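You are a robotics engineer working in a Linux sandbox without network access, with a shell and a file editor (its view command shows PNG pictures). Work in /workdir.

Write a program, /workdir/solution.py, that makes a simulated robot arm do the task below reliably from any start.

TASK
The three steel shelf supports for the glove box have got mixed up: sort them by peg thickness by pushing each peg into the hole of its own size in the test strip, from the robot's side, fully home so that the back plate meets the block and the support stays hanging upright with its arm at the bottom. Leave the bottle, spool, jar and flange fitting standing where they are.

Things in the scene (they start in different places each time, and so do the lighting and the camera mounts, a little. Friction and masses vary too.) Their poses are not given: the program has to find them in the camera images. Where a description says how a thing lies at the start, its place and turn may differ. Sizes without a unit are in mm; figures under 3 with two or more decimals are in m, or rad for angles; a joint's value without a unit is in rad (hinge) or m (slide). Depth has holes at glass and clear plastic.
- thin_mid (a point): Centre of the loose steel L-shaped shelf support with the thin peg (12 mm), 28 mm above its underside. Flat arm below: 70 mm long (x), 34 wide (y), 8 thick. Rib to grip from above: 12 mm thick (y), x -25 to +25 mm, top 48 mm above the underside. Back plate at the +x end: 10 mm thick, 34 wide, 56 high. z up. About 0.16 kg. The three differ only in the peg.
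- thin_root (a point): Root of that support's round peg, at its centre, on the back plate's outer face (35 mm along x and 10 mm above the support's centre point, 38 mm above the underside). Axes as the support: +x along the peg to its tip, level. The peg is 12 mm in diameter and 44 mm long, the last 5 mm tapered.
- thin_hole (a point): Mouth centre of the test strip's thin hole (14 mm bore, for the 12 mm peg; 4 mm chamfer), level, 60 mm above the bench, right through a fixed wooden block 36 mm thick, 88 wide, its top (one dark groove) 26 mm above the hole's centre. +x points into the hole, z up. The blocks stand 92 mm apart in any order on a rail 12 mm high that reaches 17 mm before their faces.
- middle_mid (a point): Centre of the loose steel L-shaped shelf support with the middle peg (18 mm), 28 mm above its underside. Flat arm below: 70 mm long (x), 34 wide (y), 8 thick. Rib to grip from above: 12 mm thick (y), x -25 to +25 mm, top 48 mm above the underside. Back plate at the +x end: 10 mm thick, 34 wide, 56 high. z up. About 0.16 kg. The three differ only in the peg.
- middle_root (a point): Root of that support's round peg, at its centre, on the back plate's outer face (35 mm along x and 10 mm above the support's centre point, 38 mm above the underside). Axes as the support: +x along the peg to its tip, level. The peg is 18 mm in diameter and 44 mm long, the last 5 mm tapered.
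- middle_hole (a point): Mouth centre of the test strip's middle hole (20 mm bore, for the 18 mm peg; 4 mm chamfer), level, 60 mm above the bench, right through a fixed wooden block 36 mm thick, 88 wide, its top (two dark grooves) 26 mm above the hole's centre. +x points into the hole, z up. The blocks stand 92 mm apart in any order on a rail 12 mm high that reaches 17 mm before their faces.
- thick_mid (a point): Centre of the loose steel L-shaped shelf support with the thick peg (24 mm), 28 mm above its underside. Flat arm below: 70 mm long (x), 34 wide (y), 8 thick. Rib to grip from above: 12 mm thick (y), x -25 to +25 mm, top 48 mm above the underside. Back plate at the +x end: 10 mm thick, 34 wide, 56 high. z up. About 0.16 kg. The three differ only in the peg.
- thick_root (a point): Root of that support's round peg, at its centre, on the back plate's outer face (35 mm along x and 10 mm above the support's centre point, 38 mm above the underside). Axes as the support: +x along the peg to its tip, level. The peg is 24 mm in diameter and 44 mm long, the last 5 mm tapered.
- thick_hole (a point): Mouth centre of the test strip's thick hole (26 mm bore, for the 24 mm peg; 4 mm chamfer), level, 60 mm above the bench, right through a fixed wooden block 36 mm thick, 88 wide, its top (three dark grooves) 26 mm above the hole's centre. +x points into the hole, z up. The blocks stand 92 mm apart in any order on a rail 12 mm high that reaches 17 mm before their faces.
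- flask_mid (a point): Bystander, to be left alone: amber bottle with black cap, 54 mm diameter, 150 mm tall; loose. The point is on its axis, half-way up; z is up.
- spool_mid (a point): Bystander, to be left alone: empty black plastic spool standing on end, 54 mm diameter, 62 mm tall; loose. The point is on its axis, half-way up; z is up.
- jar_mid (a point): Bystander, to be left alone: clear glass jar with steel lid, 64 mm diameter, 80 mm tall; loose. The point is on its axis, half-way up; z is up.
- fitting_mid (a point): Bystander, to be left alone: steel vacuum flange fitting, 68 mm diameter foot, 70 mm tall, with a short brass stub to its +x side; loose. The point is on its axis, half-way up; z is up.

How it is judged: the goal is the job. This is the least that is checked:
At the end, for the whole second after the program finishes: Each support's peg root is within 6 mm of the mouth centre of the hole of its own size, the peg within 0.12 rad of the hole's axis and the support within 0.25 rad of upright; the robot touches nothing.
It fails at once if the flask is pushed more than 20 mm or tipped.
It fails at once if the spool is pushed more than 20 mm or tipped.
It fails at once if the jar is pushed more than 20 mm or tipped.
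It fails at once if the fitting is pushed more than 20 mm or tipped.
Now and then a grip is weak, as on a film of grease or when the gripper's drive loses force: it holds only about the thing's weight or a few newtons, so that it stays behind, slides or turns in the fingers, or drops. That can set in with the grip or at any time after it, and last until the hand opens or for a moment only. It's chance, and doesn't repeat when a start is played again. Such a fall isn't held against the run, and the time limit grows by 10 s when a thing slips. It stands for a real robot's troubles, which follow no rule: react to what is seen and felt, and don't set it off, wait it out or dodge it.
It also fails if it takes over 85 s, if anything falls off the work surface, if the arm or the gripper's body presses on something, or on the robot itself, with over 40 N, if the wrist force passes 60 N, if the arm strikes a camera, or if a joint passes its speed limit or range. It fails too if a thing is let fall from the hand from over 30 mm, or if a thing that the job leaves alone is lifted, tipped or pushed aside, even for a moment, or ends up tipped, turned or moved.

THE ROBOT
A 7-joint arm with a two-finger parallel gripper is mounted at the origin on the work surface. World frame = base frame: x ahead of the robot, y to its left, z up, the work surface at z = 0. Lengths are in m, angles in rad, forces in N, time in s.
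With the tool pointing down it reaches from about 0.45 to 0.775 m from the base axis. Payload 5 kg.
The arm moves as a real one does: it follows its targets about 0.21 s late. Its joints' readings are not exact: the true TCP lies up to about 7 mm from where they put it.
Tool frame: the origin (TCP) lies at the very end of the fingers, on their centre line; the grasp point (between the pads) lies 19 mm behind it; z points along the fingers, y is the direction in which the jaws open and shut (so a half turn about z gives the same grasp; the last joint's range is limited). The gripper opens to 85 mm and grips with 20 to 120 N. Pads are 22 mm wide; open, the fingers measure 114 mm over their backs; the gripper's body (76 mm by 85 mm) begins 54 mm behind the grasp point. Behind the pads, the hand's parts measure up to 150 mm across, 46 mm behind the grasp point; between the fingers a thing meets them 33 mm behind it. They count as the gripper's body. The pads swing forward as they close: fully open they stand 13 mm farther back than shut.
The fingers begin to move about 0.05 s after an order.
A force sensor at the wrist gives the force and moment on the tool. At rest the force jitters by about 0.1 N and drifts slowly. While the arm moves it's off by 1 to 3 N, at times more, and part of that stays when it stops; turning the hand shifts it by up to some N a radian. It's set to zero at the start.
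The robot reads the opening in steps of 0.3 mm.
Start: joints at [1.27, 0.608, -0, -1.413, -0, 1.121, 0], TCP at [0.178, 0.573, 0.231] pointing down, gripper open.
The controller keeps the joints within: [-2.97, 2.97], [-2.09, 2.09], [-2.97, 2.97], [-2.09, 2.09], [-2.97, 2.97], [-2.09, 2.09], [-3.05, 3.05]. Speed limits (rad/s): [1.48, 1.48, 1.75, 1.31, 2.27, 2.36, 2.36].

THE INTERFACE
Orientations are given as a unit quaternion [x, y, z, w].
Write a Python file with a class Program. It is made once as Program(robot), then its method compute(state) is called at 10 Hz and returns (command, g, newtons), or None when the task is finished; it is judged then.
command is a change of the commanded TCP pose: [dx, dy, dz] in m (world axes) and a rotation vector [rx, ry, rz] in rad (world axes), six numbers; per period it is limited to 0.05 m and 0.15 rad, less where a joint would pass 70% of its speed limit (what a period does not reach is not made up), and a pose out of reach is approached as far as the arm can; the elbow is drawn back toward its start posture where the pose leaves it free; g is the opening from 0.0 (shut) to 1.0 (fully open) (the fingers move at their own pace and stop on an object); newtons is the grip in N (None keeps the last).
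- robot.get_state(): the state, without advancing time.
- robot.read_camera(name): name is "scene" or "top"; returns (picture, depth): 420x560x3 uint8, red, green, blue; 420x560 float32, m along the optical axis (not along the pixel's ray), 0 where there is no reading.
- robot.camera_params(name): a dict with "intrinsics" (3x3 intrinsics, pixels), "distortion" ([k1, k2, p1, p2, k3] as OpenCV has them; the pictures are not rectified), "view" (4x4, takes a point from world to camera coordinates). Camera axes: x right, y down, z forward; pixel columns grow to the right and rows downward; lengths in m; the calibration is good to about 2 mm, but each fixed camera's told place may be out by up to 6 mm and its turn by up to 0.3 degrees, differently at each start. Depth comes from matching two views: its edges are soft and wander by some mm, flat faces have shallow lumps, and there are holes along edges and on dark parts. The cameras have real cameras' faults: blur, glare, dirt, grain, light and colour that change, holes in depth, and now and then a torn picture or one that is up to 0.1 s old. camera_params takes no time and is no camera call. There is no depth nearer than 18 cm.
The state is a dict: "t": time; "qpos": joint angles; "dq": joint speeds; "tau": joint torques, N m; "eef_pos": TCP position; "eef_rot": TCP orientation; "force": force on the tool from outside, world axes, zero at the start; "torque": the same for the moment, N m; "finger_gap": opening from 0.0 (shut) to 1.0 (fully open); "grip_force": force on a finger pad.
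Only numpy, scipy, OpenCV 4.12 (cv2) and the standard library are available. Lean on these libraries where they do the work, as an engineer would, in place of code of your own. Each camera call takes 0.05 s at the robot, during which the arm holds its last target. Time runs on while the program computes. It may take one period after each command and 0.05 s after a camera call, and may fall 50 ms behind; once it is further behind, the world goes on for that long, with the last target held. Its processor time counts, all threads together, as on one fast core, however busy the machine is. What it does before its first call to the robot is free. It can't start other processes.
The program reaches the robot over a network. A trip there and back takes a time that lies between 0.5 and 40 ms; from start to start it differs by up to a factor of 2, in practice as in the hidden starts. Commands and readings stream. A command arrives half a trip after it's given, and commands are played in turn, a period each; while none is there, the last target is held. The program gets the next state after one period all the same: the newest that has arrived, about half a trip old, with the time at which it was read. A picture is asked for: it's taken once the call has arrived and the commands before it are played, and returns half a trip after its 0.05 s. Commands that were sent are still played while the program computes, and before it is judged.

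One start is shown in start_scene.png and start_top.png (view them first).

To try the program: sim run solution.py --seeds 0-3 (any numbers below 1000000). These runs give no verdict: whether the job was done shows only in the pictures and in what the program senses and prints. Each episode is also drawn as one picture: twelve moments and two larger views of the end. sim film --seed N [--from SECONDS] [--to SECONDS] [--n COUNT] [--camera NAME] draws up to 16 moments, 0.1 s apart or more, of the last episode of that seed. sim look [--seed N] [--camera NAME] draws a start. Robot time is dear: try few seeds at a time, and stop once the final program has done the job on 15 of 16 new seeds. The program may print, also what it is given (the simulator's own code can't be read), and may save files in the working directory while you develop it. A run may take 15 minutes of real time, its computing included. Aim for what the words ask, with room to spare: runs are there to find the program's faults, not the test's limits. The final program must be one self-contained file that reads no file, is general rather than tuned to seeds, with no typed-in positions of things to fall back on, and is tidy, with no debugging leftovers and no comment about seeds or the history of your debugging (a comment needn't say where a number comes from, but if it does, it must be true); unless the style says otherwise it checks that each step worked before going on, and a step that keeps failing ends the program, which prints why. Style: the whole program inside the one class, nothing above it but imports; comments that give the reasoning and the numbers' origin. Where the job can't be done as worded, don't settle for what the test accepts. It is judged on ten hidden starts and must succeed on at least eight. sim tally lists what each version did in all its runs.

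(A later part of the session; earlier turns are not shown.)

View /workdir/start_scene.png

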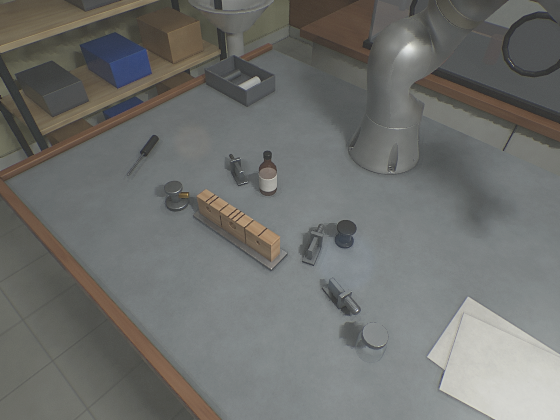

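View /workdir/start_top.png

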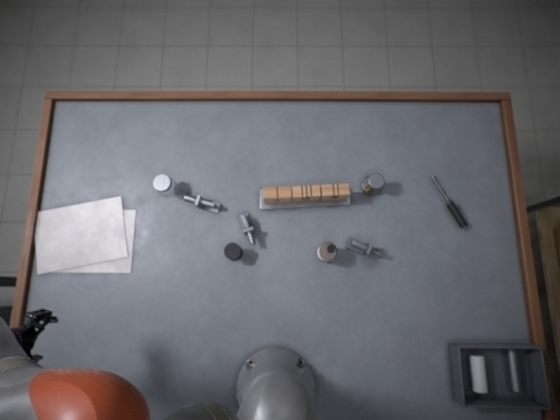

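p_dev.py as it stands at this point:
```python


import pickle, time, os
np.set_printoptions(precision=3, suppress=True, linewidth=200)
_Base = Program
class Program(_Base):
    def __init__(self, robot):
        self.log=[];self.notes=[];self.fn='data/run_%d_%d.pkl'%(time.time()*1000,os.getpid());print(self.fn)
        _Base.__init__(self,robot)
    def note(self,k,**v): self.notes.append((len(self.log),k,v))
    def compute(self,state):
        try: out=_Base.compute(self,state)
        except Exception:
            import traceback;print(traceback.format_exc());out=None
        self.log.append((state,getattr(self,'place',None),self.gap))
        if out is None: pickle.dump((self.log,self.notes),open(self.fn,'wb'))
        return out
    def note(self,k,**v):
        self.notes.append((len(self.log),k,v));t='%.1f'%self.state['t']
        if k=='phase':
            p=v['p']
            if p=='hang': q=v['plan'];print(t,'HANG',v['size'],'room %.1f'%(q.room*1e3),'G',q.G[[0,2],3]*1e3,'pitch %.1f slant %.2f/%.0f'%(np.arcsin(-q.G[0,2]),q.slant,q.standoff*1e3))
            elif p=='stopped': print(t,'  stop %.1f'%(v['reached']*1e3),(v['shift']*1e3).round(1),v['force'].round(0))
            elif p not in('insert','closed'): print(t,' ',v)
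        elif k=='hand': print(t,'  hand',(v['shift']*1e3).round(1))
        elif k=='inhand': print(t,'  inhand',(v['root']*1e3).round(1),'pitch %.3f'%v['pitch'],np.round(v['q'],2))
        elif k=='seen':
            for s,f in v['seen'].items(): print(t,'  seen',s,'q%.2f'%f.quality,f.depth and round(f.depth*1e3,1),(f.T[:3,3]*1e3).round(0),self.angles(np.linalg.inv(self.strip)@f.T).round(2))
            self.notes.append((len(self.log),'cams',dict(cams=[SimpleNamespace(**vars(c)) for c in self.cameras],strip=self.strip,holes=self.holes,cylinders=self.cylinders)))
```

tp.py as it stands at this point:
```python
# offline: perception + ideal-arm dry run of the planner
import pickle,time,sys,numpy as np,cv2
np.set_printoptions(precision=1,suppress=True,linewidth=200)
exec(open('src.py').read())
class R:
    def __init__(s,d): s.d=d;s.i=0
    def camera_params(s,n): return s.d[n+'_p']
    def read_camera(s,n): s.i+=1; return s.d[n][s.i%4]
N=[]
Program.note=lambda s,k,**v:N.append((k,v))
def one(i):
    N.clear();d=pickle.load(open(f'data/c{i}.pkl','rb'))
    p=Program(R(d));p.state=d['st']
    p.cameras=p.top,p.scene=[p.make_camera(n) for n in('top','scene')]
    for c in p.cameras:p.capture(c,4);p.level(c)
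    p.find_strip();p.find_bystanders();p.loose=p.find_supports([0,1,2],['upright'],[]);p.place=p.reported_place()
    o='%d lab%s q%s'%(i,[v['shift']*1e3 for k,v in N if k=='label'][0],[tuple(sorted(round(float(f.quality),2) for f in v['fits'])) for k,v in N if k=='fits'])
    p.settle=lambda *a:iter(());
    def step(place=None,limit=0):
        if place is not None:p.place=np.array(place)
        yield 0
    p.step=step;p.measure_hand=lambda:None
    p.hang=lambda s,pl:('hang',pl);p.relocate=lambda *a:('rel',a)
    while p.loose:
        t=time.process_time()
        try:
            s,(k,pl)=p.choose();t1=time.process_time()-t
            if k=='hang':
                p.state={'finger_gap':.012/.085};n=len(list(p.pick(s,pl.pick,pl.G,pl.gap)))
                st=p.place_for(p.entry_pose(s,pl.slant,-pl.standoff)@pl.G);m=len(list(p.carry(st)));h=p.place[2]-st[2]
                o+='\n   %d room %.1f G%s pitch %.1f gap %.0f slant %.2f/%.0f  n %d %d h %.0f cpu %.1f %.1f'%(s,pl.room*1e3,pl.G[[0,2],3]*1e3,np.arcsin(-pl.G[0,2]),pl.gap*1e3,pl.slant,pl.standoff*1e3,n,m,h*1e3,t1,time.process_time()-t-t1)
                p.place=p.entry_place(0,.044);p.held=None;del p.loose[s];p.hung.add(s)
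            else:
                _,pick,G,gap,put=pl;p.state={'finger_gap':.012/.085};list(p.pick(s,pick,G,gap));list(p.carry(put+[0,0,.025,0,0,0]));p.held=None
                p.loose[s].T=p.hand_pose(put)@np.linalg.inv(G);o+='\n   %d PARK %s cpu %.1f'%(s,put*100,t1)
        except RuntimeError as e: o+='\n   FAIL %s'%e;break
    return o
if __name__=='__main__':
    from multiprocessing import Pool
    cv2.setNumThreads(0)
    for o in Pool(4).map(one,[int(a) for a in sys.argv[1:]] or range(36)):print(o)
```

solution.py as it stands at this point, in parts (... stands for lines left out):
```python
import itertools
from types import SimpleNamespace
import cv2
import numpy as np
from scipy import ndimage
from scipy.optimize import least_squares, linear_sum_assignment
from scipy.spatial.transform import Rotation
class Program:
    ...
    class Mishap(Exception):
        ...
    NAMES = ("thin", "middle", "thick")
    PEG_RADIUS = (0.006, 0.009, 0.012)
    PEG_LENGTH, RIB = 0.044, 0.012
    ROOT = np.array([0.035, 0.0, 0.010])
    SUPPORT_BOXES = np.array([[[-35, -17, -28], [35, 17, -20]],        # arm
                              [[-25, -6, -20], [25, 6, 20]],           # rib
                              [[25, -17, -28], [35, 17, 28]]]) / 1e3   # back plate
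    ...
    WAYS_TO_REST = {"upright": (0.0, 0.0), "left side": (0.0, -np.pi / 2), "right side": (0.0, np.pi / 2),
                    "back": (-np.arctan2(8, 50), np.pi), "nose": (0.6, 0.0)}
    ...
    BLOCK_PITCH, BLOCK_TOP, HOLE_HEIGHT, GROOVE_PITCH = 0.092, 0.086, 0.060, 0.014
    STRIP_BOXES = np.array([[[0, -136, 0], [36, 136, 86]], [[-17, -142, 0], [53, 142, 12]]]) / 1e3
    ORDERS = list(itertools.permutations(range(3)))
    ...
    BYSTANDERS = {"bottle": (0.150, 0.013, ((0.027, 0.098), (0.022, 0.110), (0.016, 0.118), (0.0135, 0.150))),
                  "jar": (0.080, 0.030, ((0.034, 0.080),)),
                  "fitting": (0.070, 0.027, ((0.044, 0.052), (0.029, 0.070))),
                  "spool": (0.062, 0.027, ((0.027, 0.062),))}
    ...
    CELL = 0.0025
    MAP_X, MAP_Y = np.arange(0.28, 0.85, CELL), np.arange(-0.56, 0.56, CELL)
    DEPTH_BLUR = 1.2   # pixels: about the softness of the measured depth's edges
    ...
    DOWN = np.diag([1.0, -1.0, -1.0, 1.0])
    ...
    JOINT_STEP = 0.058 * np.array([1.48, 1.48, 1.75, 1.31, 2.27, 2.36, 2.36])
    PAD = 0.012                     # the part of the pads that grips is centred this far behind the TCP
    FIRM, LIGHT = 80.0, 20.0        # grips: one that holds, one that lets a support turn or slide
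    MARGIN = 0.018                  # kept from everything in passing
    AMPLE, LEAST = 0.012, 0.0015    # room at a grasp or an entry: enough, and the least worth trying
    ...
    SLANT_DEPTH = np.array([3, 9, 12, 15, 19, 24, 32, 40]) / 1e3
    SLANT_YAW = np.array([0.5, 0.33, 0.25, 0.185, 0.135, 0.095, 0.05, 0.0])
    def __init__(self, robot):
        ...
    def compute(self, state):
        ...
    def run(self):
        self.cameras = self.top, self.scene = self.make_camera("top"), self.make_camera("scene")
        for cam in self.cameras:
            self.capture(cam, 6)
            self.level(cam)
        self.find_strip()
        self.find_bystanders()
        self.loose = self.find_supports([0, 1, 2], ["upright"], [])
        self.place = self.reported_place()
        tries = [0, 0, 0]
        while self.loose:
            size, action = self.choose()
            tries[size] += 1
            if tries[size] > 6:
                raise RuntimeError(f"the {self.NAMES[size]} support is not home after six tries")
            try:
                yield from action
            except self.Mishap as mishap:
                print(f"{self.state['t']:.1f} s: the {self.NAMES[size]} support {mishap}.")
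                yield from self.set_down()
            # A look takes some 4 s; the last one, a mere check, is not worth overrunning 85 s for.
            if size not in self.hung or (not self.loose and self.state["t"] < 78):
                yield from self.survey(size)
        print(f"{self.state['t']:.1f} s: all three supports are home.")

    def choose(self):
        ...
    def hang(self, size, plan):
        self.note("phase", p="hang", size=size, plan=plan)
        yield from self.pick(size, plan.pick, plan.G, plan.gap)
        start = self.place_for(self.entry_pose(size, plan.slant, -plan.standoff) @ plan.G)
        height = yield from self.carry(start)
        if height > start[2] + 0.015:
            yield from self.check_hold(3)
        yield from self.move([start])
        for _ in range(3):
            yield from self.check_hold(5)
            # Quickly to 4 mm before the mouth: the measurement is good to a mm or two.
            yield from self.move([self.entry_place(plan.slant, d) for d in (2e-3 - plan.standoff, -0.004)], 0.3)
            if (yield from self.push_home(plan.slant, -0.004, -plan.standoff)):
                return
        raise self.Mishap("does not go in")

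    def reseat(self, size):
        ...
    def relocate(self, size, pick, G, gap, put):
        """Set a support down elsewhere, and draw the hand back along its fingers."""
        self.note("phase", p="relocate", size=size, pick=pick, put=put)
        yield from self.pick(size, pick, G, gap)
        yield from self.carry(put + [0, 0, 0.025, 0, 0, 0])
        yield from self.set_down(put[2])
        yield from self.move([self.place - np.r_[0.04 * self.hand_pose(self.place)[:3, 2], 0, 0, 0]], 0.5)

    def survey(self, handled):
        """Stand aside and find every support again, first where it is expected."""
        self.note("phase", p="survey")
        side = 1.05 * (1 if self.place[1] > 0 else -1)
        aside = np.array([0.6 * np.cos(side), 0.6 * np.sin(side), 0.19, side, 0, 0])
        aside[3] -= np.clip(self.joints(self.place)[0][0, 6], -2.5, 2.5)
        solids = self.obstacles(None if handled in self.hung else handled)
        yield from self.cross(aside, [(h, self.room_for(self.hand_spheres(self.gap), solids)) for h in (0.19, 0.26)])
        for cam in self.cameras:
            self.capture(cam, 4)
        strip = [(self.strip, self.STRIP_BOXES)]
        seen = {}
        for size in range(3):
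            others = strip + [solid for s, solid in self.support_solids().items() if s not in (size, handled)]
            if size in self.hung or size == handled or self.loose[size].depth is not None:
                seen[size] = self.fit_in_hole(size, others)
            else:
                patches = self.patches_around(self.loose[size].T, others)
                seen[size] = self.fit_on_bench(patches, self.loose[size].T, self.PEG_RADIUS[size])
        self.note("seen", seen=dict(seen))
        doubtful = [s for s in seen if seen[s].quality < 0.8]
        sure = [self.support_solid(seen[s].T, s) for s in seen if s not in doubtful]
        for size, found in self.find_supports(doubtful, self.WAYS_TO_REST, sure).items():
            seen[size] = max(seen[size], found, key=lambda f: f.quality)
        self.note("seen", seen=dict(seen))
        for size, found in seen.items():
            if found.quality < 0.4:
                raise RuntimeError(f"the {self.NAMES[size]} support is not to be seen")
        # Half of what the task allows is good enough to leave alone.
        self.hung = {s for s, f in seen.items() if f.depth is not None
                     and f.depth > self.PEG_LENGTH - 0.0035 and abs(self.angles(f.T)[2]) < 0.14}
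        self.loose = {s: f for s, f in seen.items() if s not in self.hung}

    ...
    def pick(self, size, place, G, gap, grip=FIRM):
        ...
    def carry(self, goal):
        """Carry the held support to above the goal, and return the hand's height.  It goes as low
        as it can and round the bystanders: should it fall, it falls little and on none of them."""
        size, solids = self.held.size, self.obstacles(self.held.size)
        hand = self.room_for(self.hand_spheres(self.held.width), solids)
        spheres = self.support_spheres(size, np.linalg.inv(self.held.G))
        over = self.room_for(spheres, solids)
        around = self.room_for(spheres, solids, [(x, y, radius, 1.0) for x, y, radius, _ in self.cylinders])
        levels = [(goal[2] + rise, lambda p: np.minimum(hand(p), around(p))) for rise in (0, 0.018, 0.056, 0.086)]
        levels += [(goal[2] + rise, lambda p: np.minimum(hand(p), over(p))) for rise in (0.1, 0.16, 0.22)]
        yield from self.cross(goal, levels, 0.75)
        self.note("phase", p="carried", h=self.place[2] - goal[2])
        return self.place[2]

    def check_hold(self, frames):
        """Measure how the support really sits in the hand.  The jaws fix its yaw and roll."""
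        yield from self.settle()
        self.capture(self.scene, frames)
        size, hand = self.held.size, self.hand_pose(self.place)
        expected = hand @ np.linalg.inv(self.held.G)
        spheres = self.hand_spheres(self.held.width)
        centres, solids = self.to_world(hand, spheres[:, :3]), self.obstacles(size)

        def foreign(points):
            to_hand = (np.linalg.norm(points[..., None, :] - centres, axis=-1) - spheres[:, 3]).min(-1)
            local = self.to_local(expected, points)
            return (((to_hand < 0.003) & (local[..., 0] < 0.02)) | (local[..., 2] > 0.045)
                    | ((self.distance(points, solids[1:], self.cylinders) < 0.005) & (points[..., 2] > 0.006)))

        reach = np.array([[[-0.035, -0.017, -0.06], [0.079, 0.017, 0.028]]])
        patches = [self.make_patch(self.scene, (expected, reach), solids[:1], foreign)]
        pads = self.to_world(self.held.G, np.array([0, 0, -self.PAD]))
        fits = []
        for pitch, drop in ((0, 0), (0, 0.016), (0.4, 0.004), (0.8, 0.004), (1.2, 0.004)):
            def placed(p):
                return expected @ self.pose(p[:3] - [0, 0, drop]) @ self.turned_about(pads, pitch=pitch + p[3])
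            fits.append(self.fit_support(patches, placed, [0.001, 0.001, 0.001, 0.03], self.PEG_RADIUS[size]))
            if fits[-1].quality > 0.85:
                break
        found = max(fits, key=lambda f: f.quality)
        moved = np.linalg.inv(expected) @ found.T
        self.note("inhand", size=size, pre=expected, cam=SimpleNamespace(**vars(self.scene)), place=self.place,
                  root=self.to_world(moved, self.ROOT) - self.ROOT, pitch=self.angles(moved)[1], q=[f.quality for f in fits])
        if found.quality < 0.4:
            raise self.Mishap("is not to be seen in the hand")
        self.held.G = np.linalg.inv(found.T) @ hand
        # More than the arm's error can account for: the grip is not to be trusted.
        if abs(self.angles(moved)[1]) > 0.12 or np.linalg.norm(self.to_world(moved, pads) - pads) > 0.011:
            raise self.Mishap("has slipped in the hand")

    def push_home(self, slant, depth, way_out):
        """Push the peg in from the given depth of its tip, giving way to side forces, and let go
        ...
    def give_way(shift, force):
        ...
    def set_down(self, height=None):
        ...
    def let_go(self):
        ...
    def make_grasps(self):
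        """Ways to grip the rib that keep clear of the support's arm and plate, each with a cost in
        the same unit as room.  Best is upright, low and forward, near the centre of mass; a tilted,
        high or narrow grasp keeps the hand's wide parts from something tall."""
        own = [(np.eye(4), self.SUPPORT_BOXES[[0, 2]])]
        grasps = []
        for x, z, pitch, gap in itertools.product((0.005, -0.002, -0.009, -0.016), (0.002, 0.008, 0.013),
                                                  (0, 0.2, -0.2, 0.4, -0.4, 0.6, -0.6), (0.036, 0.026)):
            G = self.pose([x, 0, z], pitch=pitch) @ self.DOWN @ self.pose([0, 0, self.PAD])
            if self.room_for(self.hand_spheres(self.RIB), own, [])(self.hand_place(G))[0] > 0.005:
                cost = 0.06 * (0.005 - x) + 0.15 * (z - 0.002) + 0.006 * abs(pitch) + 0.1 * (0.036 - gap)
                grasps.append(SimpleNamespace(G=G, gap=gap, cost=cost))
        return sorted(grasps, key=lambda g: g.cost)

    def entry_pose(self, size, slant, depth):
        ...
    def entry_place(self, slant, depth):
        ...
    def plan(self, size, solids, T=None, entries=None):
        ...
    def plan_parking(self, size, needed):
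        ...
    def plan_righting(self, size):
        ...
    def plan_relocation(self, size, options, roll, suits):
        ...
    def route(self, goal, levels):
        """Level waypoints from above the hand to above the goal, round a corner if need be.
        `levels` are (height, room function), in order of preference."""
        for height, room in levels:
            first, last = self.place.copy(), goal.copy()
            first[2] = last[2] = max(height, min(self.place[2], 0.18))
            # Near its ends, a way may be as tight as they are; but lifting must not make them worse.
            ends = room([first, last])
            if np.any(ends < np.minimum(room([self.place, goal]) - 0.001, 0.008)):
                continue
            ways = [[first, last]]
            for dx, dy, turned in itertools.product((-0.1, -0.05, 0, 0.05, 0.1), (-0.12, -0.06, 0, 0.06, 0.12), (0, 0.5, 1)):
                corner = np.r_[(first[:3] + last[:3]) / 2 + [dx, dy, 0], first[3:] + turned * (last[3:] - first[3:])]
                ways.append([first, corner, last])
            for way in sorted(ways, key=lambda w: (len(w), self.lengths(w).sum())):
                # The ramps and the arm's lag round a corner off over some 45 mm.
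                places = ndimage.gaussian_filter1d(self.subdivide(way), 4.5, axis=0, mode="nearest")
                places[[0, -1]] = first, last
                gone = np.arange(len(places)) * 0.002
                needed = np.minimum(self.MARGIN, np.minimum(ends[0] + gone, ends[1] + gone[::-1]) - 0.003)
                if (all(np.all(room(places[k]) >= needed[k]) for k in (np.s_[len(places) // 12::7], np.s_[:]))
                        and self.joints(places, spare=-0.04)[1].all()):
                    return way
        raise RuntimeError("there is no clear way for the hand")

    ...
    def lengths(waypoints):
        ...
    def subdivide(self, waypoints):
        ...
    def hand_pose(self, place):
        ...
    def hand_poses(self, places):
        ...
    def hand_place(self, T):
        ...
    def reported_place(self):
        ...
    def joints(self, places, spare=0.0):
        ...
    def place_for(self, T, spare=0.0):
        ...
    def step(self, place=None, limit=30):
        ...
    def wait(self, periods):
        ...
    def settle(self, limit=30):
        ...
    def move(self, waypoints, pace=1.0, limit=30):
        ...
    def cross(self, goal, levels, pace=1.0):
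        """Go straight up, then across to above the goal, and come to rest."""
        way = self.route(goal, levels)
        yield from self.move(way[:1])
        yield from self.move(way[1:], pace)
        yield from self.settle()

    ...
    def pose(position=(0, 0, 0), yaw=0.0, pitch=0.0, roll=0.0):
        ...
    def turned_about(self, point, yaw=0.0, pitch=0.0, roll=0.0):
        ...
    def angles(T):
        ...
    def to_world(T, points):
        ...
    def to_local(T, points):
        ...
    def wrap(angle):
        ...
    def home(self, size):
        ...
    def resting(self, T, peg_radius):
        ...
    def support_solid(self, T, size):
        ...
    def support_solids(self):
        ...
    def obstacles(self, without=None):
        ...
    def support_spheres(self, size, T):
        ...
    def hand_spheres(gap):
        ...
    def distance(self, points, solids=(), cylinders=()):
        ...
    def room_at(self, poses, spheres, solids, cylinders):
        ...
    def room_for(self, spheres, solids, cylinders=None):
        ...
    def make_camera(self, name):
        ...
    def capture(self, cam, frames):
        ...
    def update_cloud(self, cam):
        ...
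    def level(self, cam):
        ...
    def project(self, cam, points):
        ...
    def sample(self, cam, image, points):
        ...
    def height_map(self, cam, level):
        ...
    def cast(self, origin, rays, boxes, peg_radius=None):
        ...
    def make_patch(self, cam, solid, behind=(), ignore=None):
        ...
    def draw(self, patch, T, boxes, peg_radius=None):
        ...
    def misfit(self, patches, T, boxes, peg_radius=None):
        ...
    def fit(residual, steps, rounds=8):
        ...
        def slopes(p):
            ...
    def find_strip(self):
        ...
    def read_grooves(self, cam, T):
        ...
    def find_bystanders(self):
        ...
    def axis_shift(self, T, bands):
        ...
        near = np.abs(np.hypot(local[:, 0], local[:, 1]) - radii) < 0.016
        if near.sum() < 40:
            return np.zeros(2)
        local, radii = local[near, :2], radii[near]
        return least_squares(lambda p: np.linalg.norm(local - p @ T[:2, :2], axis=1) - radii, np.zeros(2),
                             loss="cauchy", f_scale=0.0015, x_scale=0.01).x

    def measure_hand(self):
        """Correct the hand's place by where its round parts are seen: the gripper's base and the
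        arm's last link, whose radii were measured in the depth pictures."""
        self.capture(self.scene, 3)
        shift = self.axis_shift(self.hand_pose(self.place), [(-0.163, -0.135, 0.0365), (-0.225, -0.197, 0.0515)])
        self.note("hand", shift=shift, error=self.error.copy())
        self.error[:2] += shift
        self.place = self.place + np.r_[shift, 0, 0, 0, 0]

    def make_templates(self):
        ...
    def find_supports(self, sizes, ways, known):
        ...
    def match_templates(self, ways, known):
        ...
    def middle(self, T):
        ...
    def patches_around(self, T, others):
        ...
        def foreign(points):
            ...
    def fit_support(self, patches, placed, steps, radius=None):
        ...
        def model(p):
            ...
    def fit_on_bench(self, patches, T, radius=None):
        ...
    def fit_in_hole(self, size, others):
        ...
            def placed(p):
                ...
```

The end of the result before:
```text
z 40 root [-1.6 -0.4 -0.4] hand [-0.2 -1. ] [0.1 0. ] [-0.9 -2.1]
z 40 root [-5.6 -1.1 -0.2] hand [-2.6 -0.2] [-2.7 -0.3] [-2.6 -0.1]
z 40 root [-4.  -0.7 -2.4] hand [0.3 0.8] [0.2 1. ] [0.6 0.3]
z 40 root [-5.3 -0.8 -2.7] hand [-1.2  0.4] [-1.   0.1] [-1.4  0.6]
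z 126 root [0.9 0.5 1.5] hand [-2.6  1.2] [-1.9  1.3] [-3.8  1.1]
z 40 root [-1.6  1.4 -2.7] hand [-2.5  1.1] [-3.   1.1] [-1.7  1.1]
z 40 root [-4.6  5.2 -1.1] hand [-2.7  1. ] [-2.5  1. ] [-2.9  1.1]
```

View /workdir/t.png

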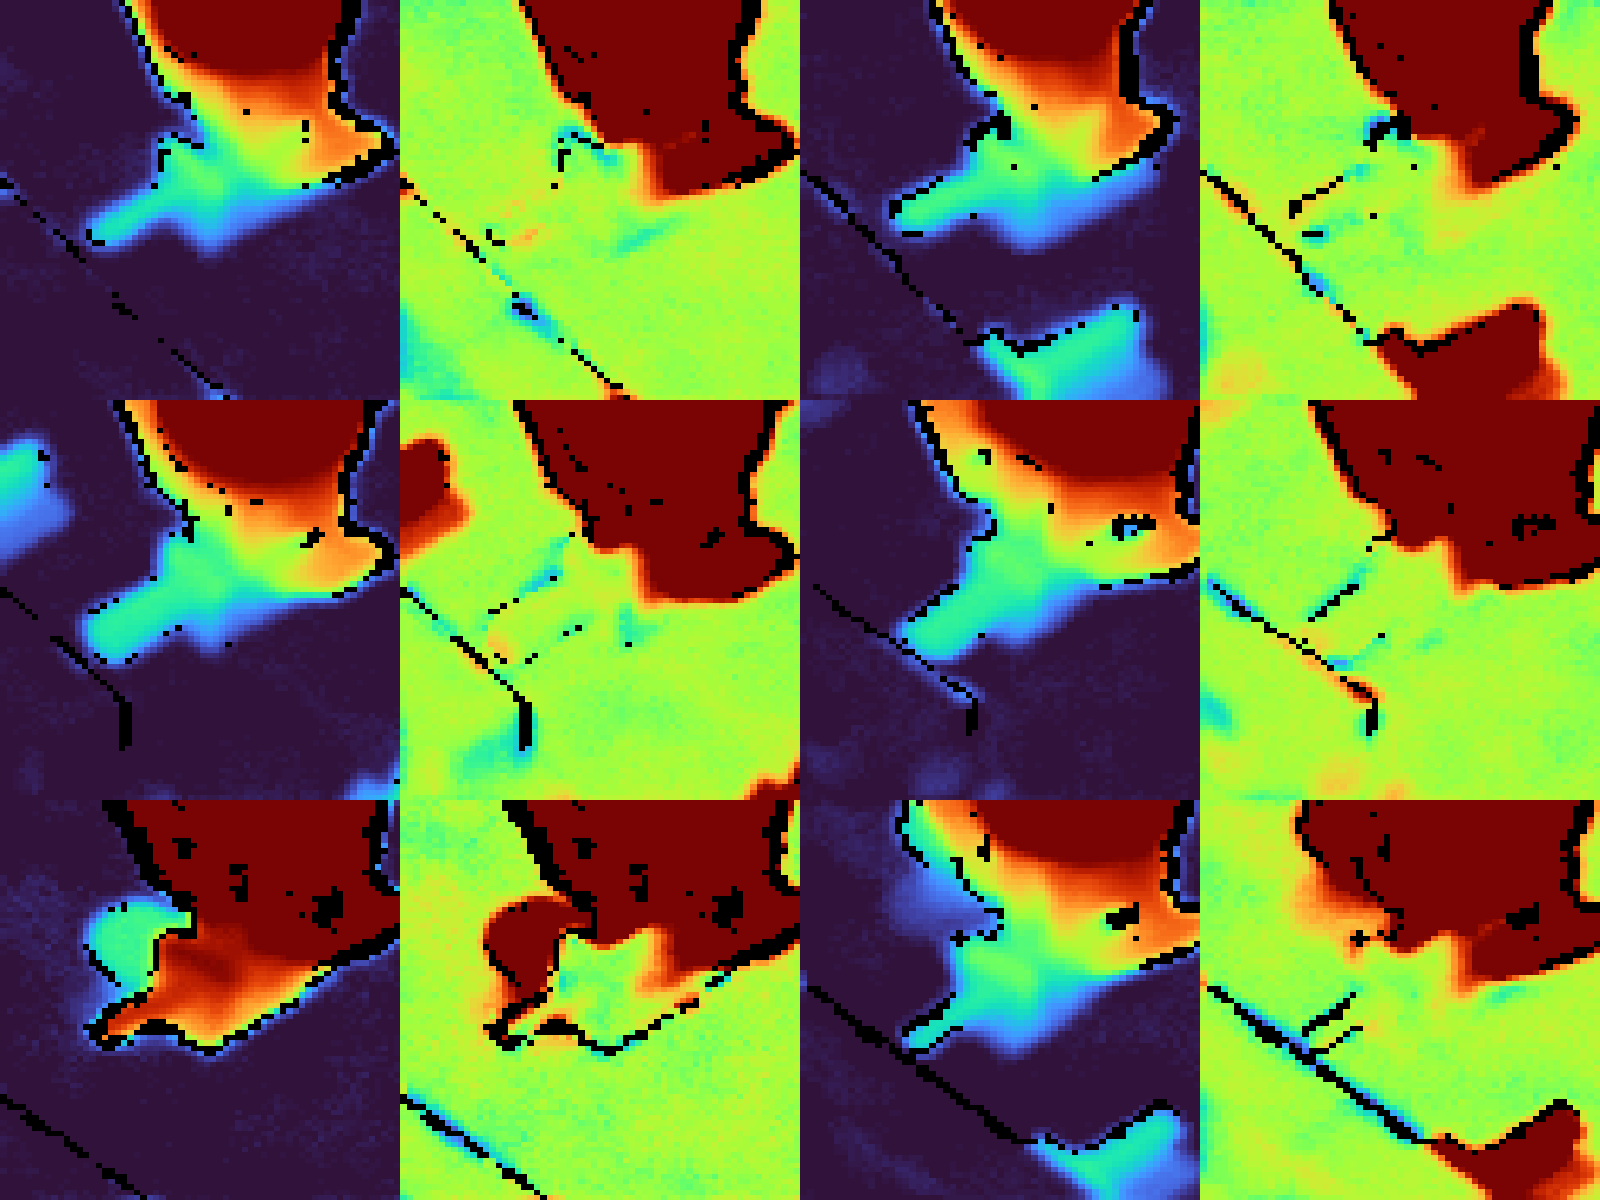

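```bash
cd /workdir; cat > ed.py <<'E'
def edit(*pairs):
    s=open('src.py').read()
    for a,b in pairs:
        assert s.count(a)==1,(s.count(a),a)
        s=s.replace(a,b)
    open('src.py','w').write(s)
E
python3 - <<'E'
from ed import edit
edit(
("less the pixels that are over 10 mm off, as a share of those that the support covers","less the share of the support's pixels that are over 10 mm off"),
("quality = 1 - np.sum(np.abs(left) > 1) / max(np.sum(np.abs(left - bare) > 1), 50)",
 "covered = np.abs(left - bare) > 0.5\n        quality = np.sum(covered & (np.abs(left) < 1)) / max(covered.sum(), 50)"),
("(0.005, -0.002, -0.009, -0.016)","(0.002, -0.005, -0.012, -0.018)"),("0.06 * (0.005 - x)","0.06 * (0.002 - x)"),
("(self.hand_place(G))[0] > 0.005","(self.hand_place(G))[0] > 0.007"),
('''        height = yield from self.carry(start)
        if height > start[2] + 0.015:
            yield from self.check_hold(3)
        yield from self.move([start])
        for _ in range(3):
            yield from self.check_hold(5)
''','''        yield from self.carry(start)
        if self.place[2] > start[2] + 0.015:
            # A support that has turned in the fingers would strike the bench on the way down.
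            yield from self.check_hold(3)
            yield from self.move([np.r_[start[:2], self.place[2], start[3:]]])
        yield from self.move([start])
        for _ in range(3):
            self.held.G = yield from self.check_hold(5)
'''),
("above the goal, and return the hand's height.  It goes as low\n        as it can and round the bystanders: should","above the goal.  It goes as low as it can, and round the\n        bystanders rather than over them: should"),
("        return self.place[2]\n",""),
('''"""Measure how the support really sits in the hand.  The jaws fix its yaw and roll."""
        yield from self.settle()
        self.capture(self.scene, frames)
''','''"""Measure how the support really sits in the hand, and return that as a grasp G.  The jaws
        fix its yaw and roll."""
        yield from self.settle()
        self.measure_hand(frames)
'''),
("def measure_hand(self):","def measure_hand(self, frames=3):"),("self.capture(self.scene, 3)","self.capture(self.scene, frames)"),
('''        found = max(fits, key=lambda f: f.quality)
        moved''','''        found = min(fits, key=lambda f: f.cost)
        moved'''),
('''        self.held.G = np.linalg.inv(found.T) @ hand
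        # More than the arm's error can account for: the grip is not to be trusted.
        if abs(self.angles(moved)[1]) > 0.12 or np.linalg.norm(self.to_world(moved, pads) - pads) > 0.011:
            raise self.Mishap("has slipped in the hand")
''','''        G = np.linalg.inv(found.T) @ hand
        # More than errors of measurement account for: the grip is not to be trusted.
        if abs(self.angles(moved)[1]) > 0.13 or np.linalg.norm(self.to_world(moved, pads) - pads) > 0.011:
            self.held.G = G
            raise self.Mishap("has slipped in the hand")
        return G
'''),
('''            others = strip + [solid for s, solid in self.support_solids().items() if s not in (size, handled)]
            if size in self.hung or size == handled or''','''            others = strip + [solid for s, solid in self.support_solids().items() if s not in (size, lost)]
            if size in self.hung or size == lost or'''),
("        solids = self.obstacles(None if handled in self.hung else handled)\n","        solids = self.obstacles(lost)\n"),
('''    def survey(self, handled):
        """Stand aside and find every support again, first where it is expected."""''','''    def survey(self, lost):
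        """Stand aside and find every support again, first where it is expected.  `lost` is the one,
        if any, that may be anywhere."""'''),
("yield from self.survey(size)","yield from self.survey(None if size in self.hung else size)"),
('''            seen[size] = max(seen[size], found, key=lambda f: f.quality)
''','''            if found.quality > seen[size].quality and np.linalg.norm((found.T - seen[size].T)[:3] @ [0.04, 0, 0.02, 1]) > 0.008:
                seen[size] = found
'''),
('''        # Half of what the task allows is good enough to leave alone.
''','''        # Let go, a support droops by its peg's play (2 mm in 32) until the foot of its plate, 38 mm
        # below, meets the block.  That draws its root out by 2.4 mm; the rest is for measuring error.
'''),
("self.PEG_LENGTH - 0.0035 and abs(self.angles(f.T)[2]) < 0.14","self.PEG_LENGTH - 0.005 and abs(self.angles(f.T)[2]) < 0.15"),
("                    return way\n","                    return self.subdivide(way), room\n"),
('''"""Level waypoints from above the hand to above the goal, round a corner if need be.
        `levels` are (height, room function), in order of preference."""''','''"""A level way from above the hand to above the goal, round a corner if need be.  `levels`
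        are (height, room function), in order of preference.  Returns places and that function."""'''),
('''        """Go straight up, then across to above the goal, and come to rest."""
        way = self.route(goal, levels)
        yield from self.move(way[:1])
        yield from self.move(way[1:], pace)
''','''        """Go straight up, then across to above the goal, and come to rest.  The arm's error changes
        by some mm across the bench, so before a tight arrival the hand is measured again."""
        places, room = self.route(goal, levels)
        yield from self.move(places[:1])
        rooms = room(places)
        if rooms[-1] < 0.009 < 0.015 < rooms.max():
            stop = np.flatnonzero(rooms > 0.015)[-1]
            yield from self.move(places[:stop + 1], pace)
            yield from self.settle()
            self.measure_hand()
            places, pace = places[stop:], 0.4
        yield from self.move(places, pace)
'''),
)
s=open('p_dev.py').read()
s=s.replace("        self.notes.append((len(self.log),k,v));t=","        if k=='inhand': v['cam']=slim(v['cam'])\n        self.notes.append((len(self.log),k,v));t=").replace("[SimpleNamespace(**vars(c)) for c in self.cameras]","[slim(c) for c in self.cameras]")
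s=s.replace("_Base = Program","def slim(c): return SimpleNamespace(name=c.name,T=c.T,depth=c.depth.astype(np.float32),valid=c.valid,pictures=c.pictures[:1])\n_Base = Program")
open('p_dev.py','w').write(s)
E
sed -i 's/p.measure_hand=lambda:None/p.measure_hand=lambda *a:None/' tp.py; OPENBLAS_NUM_THREADS=1 python3 tp.py 3 9 17 22 29 31 35| cut -c1-110
cat src.py p_dev.py > dev.py; time sim run dev.py --seeds 2,9,17,26 | uniq
```

```text
3 lab[0.9 3.8] q[(0.72, 0.99), (0.65, 0.96), (0.73, 0.98)]
   0 room 10.0 G[  2. -10.] pitch -0.0 gap 36 slant 0.00/18  n 46 30 h 56 cpu 0.0 0.2
   1 room 10.0 G[  2. -10.] pitch -0.0 gap 36 slant 0.00/18  n 36 37 h 86 cpu 0.0 0.4
   2 room 9.9 G[  2. -10.] pitch -0.0 gap 36 slant -0.17/12  n 20 9 h -0 cpu 0.0 0.0
9 lab[ 2.5 -0.3] q[(0.73, 0.97), (0.75, 0.95), (0.71, 0.9)]
   0 room 10.0 G[  2. -10.] pitch -0.0 gap 36 slant 0.00/18  n 31 14 h -0 cpu 0.0 0.0
   2 room 10.0 G[  2. -10.] pitch -0.0 gap 36 slant 0.00/18  n 31 26 h -0 cpu 0.0 0.0
   1 room 9.6 G[-12. -10.] pitch -0.0 gap 36 slant 0.00/18  n 41 41 h 56 cpu 0.0 0.3
17 lab[-3.1 -0.6] q[(0.77, 0.96), (0.71, 0.96), (0.73, 0.95)]
   0 room 10.0 G[  2. -10.] pitch -0.0 gap 36 slant 0.00/18  n 45 31 h 0 cpu 0.1 0.0
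   1 room 10.0 G[  2. -10.] pitch -0.0 gap 36 slant 0.00/18  n 33 26 h -0 cpu 0.0 0.0
   2 room 9.6 G[-7.4 -9.8] pitch 0.2 gap 36 slant 0.00/18  n 37 37 h 56 cpu 0.0 0.3
22 lab[2.9 3.2] q[(0.69, 0.86), (0.75, 0.99), (0.66, 0.93)]
   0 room 10.0 G[  2. -10.] pitch -0.0 gap 36 slant 0.00/18  n 36 17 h 0 cpu 0.0 0.0
   2 room 10.0 G[  2. -10.] pitch -0.0 gap 36 slant 0.00/18  n 21 16 h 56 cpu 0.0 0.3
   1 room 10.0 G[  2. -10.] pitch -0.0 gap 36 slant 0.00/18  n 30 29 h 86 cpu 0.0 0.5
29 lab[2.3 2.4] q[(0.67, 0.98), (0.7, 0.95), (0.62, 0.99)]
   0 room 10.0 G[  2. -10.] pitch -0.0 gap 36 slant -0.17/12  n 38 21 h 86 cpu 0.3 0.4
   1 PARK [ 42.1  35.8   1.8 -99.4   0.    0. ] cpu 7.2
   FAIL there is no room to bring the thick or middle support home without touching something else
31 lab[0.4 0.3] q[(0.68, 0.94), (0.76, 0.88), (0.66, 0.97)]
   0 room 10.0 G[  2. -10.] pitch -0.0 gap 36 slant 0.00/18  n 34 14 h -0 cpu 0.0 0.0
   1 room 10.0 G[  2. -10.] pitch -0.0 gap 36 slant 0.00/18  n 27 22 h 0 cpu 0.0 0.1
   2 room 10.0 G[  2. -10.] pitch -0.0 gap 36 slant 0.00/18  n 25 20 h 56 cpu 0.0 0.2
35 lab[-0.9 -0.1] q[(0.62, 0.9), (0.76, 0.96), (0.66, 0.96)]
   1 room 10.0 G[  2. -10.] pitch -0.0 gap 36 slant 0.00/18  n 38 33 h -0 cpu 0.6 0.0
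   0 room 10.0 G[  2. -10.] pitch -0.0 gap 36 slant 0.00/18  n 27 46 h 86 cpu 0.8 0.4
   2 room 1.7 G[-9.7  1.9] pitch 0.4 gap 26 slant 0.00/18  n 39 20 h 56 cpu 0.9 0.3
seed 2: ran (49.33 s, 1.25 s of it while the program computed)
  peaks (forces smoothed over 0.04 s; joint_speed as a share of its limit): {'wrist_N': 12.99, 'joint_speed': 0.57}
  printed:
    data/run_1799219837902_32737.pkl
    0.0 HANG 0 room 10.0 G [  2. -10.] pitch -0.0 slant 0.00/18
    4.7   hand [1.7 5. ]
    9.4   {'p': 'carried', 'h': np.float64(6.938893903907228e-18)}
    9.4   hand [0.4 0.2]
    9.4   inhand [-1.9 -1.4 -0.4] pitch 0.023 [0.99]
    15.9   stop 41.9 [0. 0. 0.] [-12.   0.   3.]
    16.4 HANG 1 room 10.0 G [ 2. -4.] pitch -0.0 slant 0.00/18
    18.9   hand [-0.5 -0.4]
    24.1   {'p': 'carried', 'h': np.float64(-6.938893903907228e-18)}
    24.1   hand [-0.6 -1.3]
    24.1   inhand [-0.6  1.4 -1.7] pitch 0.017 [0.92]
    31.0   stop 44.5 [ 0. -0.  0.] [-13.   0.   3.]
    31.5 HANG 2 room 10.0 G [  2. -10.] pitch -0.0 slant 0.00/18
    33.6   hand [1.5 1.4]
    37.6   {'p': 'carried', 'h': np.float64(0.0)}
    37.6   hand [-0.2 -0.7]
    37.6   inhand [ 1.   0.5 -3.2] pitch 0.004 [0.91]
    44.3   stop 42.9 [ 0.  -0.1 -0.8] [-13.   0.   3.]
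    44.8   {'p': 'survey'}
    47.3   seen 0 q0.98 40.0 [617. -88.  45.] [ 0.02 -0.1   0.05]
    47.3   seen 1 q0.94 40.8 [633.   3.  46.] [-0.01 -0.08  0.01]
    47.3   seen 2 q0.95 40.2 [ 602. -179.   46.] [-0.02 -0.07 -0.05]
    47.3   seen 0 q0.98 40.0 [617. -88.  45.] [ 0.02 -0.1   0.05]
    47.3   seen 1 q0.94 40.8 [633.   3.  46.] [-0.01 -0.08  0.01]
    47.3   seen 2 q0.95 40.2 [ 602. -179.   46.] [-0.02 -0.07 -0.05]
    47.3 s: all three supports are home.
seed 9: ran (71.68 s, 2.6 s of it while the program computed)
  peaks (forces smoothed over 0.04 s; joint_speed as a share of its limit): {'wrist_N': 35.59, 'joint_speed': 0.52}
  printed:
    data/run_1799219837957_32742.pkl
    0.0 HANG 0 room 10.0 G [  2. -10.] pitch -0.0 slant 0.00/18
    4.7   hand [2.7 3.3]
    8.9   {'p': 'carried', 'h': np.float64(0.0)}
    8.9   hand [0.  0.9]
    8.9   inhand [ 2.7  1.7 -0.2] pitch 0.021 [0.94]
    16.7 s: the thin support gave way in the hand while being pushed.
    17.1   {'p': 'survey'}
    19.6   seen 0 q0.95 41.4 [ 594. -190.   47.] [ 0.02 -0.07  0.06]
    19.6   seen 1 q0.97 None [ 452. -226.   28.] [2.89 0.   0.  ]
    19.6   seen 2 q0.95 None [500. 204.  28.] [2.08 0.   0.  ]
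    19.6   seen 0 q0.95 41.4 [ 594. -190.   47.] [ 0.02 -0.07  0.06]
    19.6   seen 1 q0.97 None [ 452. -226.   28.] [2.89 0.   0.  ]
    19.6   seen 2 q0.95 None [500. 204.  28.] [2.08 0.   0.  ]
    19.6 HANG 2 room 10.0 G [  2. -10.] pitch -0.0 slant 0.00/18
    23.7   hand [-0.4  1.2]
    28.9   {'p': 'carried', 'h': np.float64(-6.938893903907228e-18)}
    28.9   hand [-1.2  0.4]
    28.9   inhand [-2.9 -1.8 -0.3] pitch -0.025 [0.97]
    36.3   stop 43.9 [ 0.  -0.2  1.1] [-15.  -1.   6.]
    36.8 HANG 1 room 9.8 G [-12. -10.] pitch -0.0 slant 0.00/18
    40.5   hand [ 0.9 -1. ]
    47.1   {'p': 'carried', 'h': np.float64(0.055999999999999994)}
    47.1   hand [-0.  -1.1]
    47.1   inhand [-2.5  0.9 -9.7] pitch 0.178 [0.79 0.79 0.79 0.28 0.34]
    47.1 s: the middle support has slipped in the hand.
    49.3   {'p': 'down', 'z': np.float64(0.022171861101688083), 'height': np.float64(0.01977533611672551), 'touch': np.float64(0.02707186110168809)}
    49.7   {'p': 'survey'}
    52.3   seen 0 q0.96 40.8 [ 594. -190.   46.] [ 0.02 -0.08  0.09]
    52.3   seen 1 q0.38 14.8 [ 559. -100.   40.] [-0.04 -0.14 -0.16]
    52.3   seen 2 q0.97 41.5 [575.  -8.  46.] [ 0.04 -0.07  0.07]
    52.3   seen 0 q0.96 40.8 [ 594. -190.   46.] [ 0.02 -0.08  0.09]
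    52.3   seen 1 q0.91 None [ 518. -105.   28.] [-0.01  0.    0.  ]
    52.3   seen 2 q0.97 41.5 [575.  -8.  46.] [ 0.04 -0.07  0.07]
    52.3 HANG 1 room 10.0 G [  2. -10.] pitch -0.0 slant 0.00/18
    56.6   hand [0.7 1. ]
    59.7   {'p': 'carried', 'h': np.float64(6.938893903907228e-18)}
    59.7   hand [-0.8 -1.2]
    59.7   inhand [-0.6  0.2 -1.5] pitch 0.017 [0.8  0.8  0.81]
    66.4   stop 42.8 [ 0.  -0.6 -0.8] [-11.  -1.   3.]
    66.9   {'p': 'survey'}
    69.6   seen 0 q0.95 40.9 [ 593. -190.   47.] [ 0.01 -0.07  0.07]
    69.6   seen 1 q0.98 42.9 [586. -99.  46.] [ 0.02 -0.08  0.02]
    69.6   seen 2 q0.96 41.9 [575.  -8.  47.] [ 0.05 -0.06  0.09]
    69.6   seen 0 q0.95 40.9 [ 593. -190.   47.] [ 0.01 -0.07  0.07]
    69.6   seen 1 q0.98 42.9 [586. -99.  46.] [ 0.02 -0.08  0.02]
    69.6   seen 2 q0.96 41.9 [575.  -8.  47.] [ 0.05 -0.06  0.09]
    69.6 s: all three supports are home.
seed 17: ran (58.74 s, 1.31 s of it while the program computed)
  peaks (forces smoothed over 0.04 s; joint_speed as a share of its limit): {'wrist_N': 19.04, 'joint_speed': 0.53}
  printed:
    data/run_1799219837753_32741.pkl
    0.0 HANG 0 room 10.0 G [  2. -10.] pitch -0.0 slant 0.00/18
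    6.4   hand [1.3 3.1]
    12.2   {'p': 'carried', 'h': np.float64(-6.938893903907228e-18)}
    12.2   hand [-2.1  2.4]
    12.2   inhand [-2.4  2.1 -0.1] pitch 0.009 [0.9]
    19.2   stop 44.2 [0.  0.7 0.8] [-17.   2.  10.]
    19.7 HANG 1 room 10.0 G [  2. -10.] pitch -0.0 slant 0.00/18
    22.6   hand [ 4.5 -4.9]
    27.8   {'p': 'carried', 'h': np.float64(-6.938893903907228e-18)}
    27.8   hand [-3.5  4.3]
    27.8   inhand [-5.5 -0.2 -1.7] pitch 0.047 [0.92]
    34.6   stop 43.3 [ 0.  -0.5 -0.3] [-14.  -1.   6.]
    35.1 HANG 2 room 9.6 G [-7.384 -9.761] pitch 0.2 slant 0.00/18
    38.4   hand [-2.5 -2.7]
    44.7   {'p': 'carried', 'h': np.float64(0.05600000000000001)}
    44.7   hand [3.2 2.7]
    44.7   inhand [-3.6  1.6  0.6] pitch 0.039 [0.85]
    46.3   hand [-0.8  1.1]
    46.3   inhand [-3.7 -0.9 -3.4] pitch 0.025 [0.91]
    53.2   stop 43.6 [ 0.  -0.2 -0.9] [-13.   0.   3.]
    53.7   {'p': 'survey'}
    56.6   seen 0 q0.99 42.0 [665.  -9.  47.] [-0.01 -0.06 -0.02]
    56.6   seen 1 q0.96 42.5 [ 656. -192.   48.] [-0.04 -0.04 -0.03]
    56.6   seen 2 q0.97 40.4 [ 659. -100.   46.] [-0.02 -0.07  0.02]
    56.6   seen 0 q0.99 42.0 [665.  -9.  47.] [-0.01 -0.06 -0.02]
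    56.6   seen 1 q0.96 42.5 [ 656. -192.   48.] [-0.04 -0.04 -0.03]
    56.6   seen 2 q0.97 40.4 [ 659. -100.   46.] [-0.02 -0.07  0.02]
    56.6 s: all three supports are home.
seed 26: ran (72.0 s, 2.06 s of it while the program computed)
  peaks (forces smoothed over 0.04 s; joint_speed as a share of its limit): {'wrist_N': 22.97, 'joint_speed': 0.56}
  printed:
    data/run_1799219837935_32740.pkl
    0.0 HANG 1 room 10.0 G [  2. -10.] pitch -0.0 slant 0.00/18
    5.9   hand [-0.2  6. ]
    11.6   {'p': 'carried', 'h': np.float64(0.08600000000000001)}
    11.6   hand [-0.2 -0.6]
    11.6   inhand [-0.2  1.6  2.8] pitch -0.003 [0.77 0.78 0.77 0.21 0.32]
    13.4   hand [-1.1 -0. ]
    13.4   inhand [0.7 1.  0.5] pitch 0.050 [0.96]
    22.8 s: the middle support gave way in the hand while being pushed.
    23.2   {'p': 'survey'}
    25.8   seen 0 q0.92 None [388. 226.  28.] [-0.32  0.    0.  ]
    25.8   seen 1 q0.95 41.8 [ 606. -176.   46.] [ 0.02 -0.09  0.02]
    25.8   seen 2 q0.95 None [ 388. -317.   28.] [-2.87  0.    0.  ]
    25.8   seen 0 q0.92 None [388. 226.  28.] [-0.32  0.    0.  ]
    25.8   seen 1 q0.95 41.8 [ 606. -176.   46.] [ 0.02 -0.09  0.02]
    25.8   seen 2 q0.95 None [ 388. -317.   28.] [-2.87  0.    0.  ]
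    25.8 HANG 0 room 10.0 G [  2. -10.] pitch -0.0 slant 0.00/18
    29.9   hand [ 1.3 -0.8]
    34.9   {'p': 'carried', 'h': np.float64(0.055999999999999994)}
    34.9   hand [-0.5  0.2]
    34.9   inhand [ 1.2  0.8 -0. ] pitch 0.016 [0.85]
    36.5   hand [-0.6  0.6]
    36.5   inhand [ 2.1  0.1 -2.8] pitch 0.035 [0.93]
    44.1   stop 44.6 [ 0.  -0.1 -1.9] [-11.  -0.   3.]
    44.6 HANG 2 room 10.0 G [  2. -10.] pitch -0.0 slant 0.48/12
    47.9   hand [ 1.7 -1. ]
    54.6   {'p': 'carried', 'h': np.float64(0.08600000000000001)}
    54.6   hand [-1.2  0. ]
    54.6   inhand [1.7 0.6 1. ] pitch 0.022 [0.89]
    56.3   hand [0.6 0.4]
    56.3   inhand [ 1.   4.1 -0.2] pitch 0.062 [0.93]
    66.7   stop 43.9 [ 0.   2.3 -0.2] [-13.  -0.  11.]
    67.2   {'p': 'survey'}
    69.9   seen 0 q0.98 40.6 [590.   7.  47.] [-0.   -0.06 -0.02]
    69.9   seen 1 q0.97 40.6 [ 605. -176.   45.] [ 0.03 -0.1   0.05]
    69.9   seen 2 q0.92 41.5 [598. -84.  47.] [-0.02 -0.05 -0.02]
    69.9   seen 0 q0.98 40.6 [590.   7.  47.] [-0.   -0.06 -0.02]
    69.9   seen 1 q0.97 40.6 [ 605. -176.   45.] [ 0.03 -0.1   0.05]
    69.9   seen 2 q0.92 41.5 [598. -84.  47.] [-0.02 -0.05 -0.02]
    69.9 s: all three supports are home.
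seed 2 drawn, picture: /workdir/pics/film_46_2.png
seed 9 drawn, picture: /workdir/pics/film_46_9.png
seed 17 drawn, picture: /workdir/pics/film_46_17.png
seed 26 drawn, picture: /workdir/pics/film_46_26.png
4 run

real	2m44.199s
user	0m0.025s
sys	0m0.014s
```

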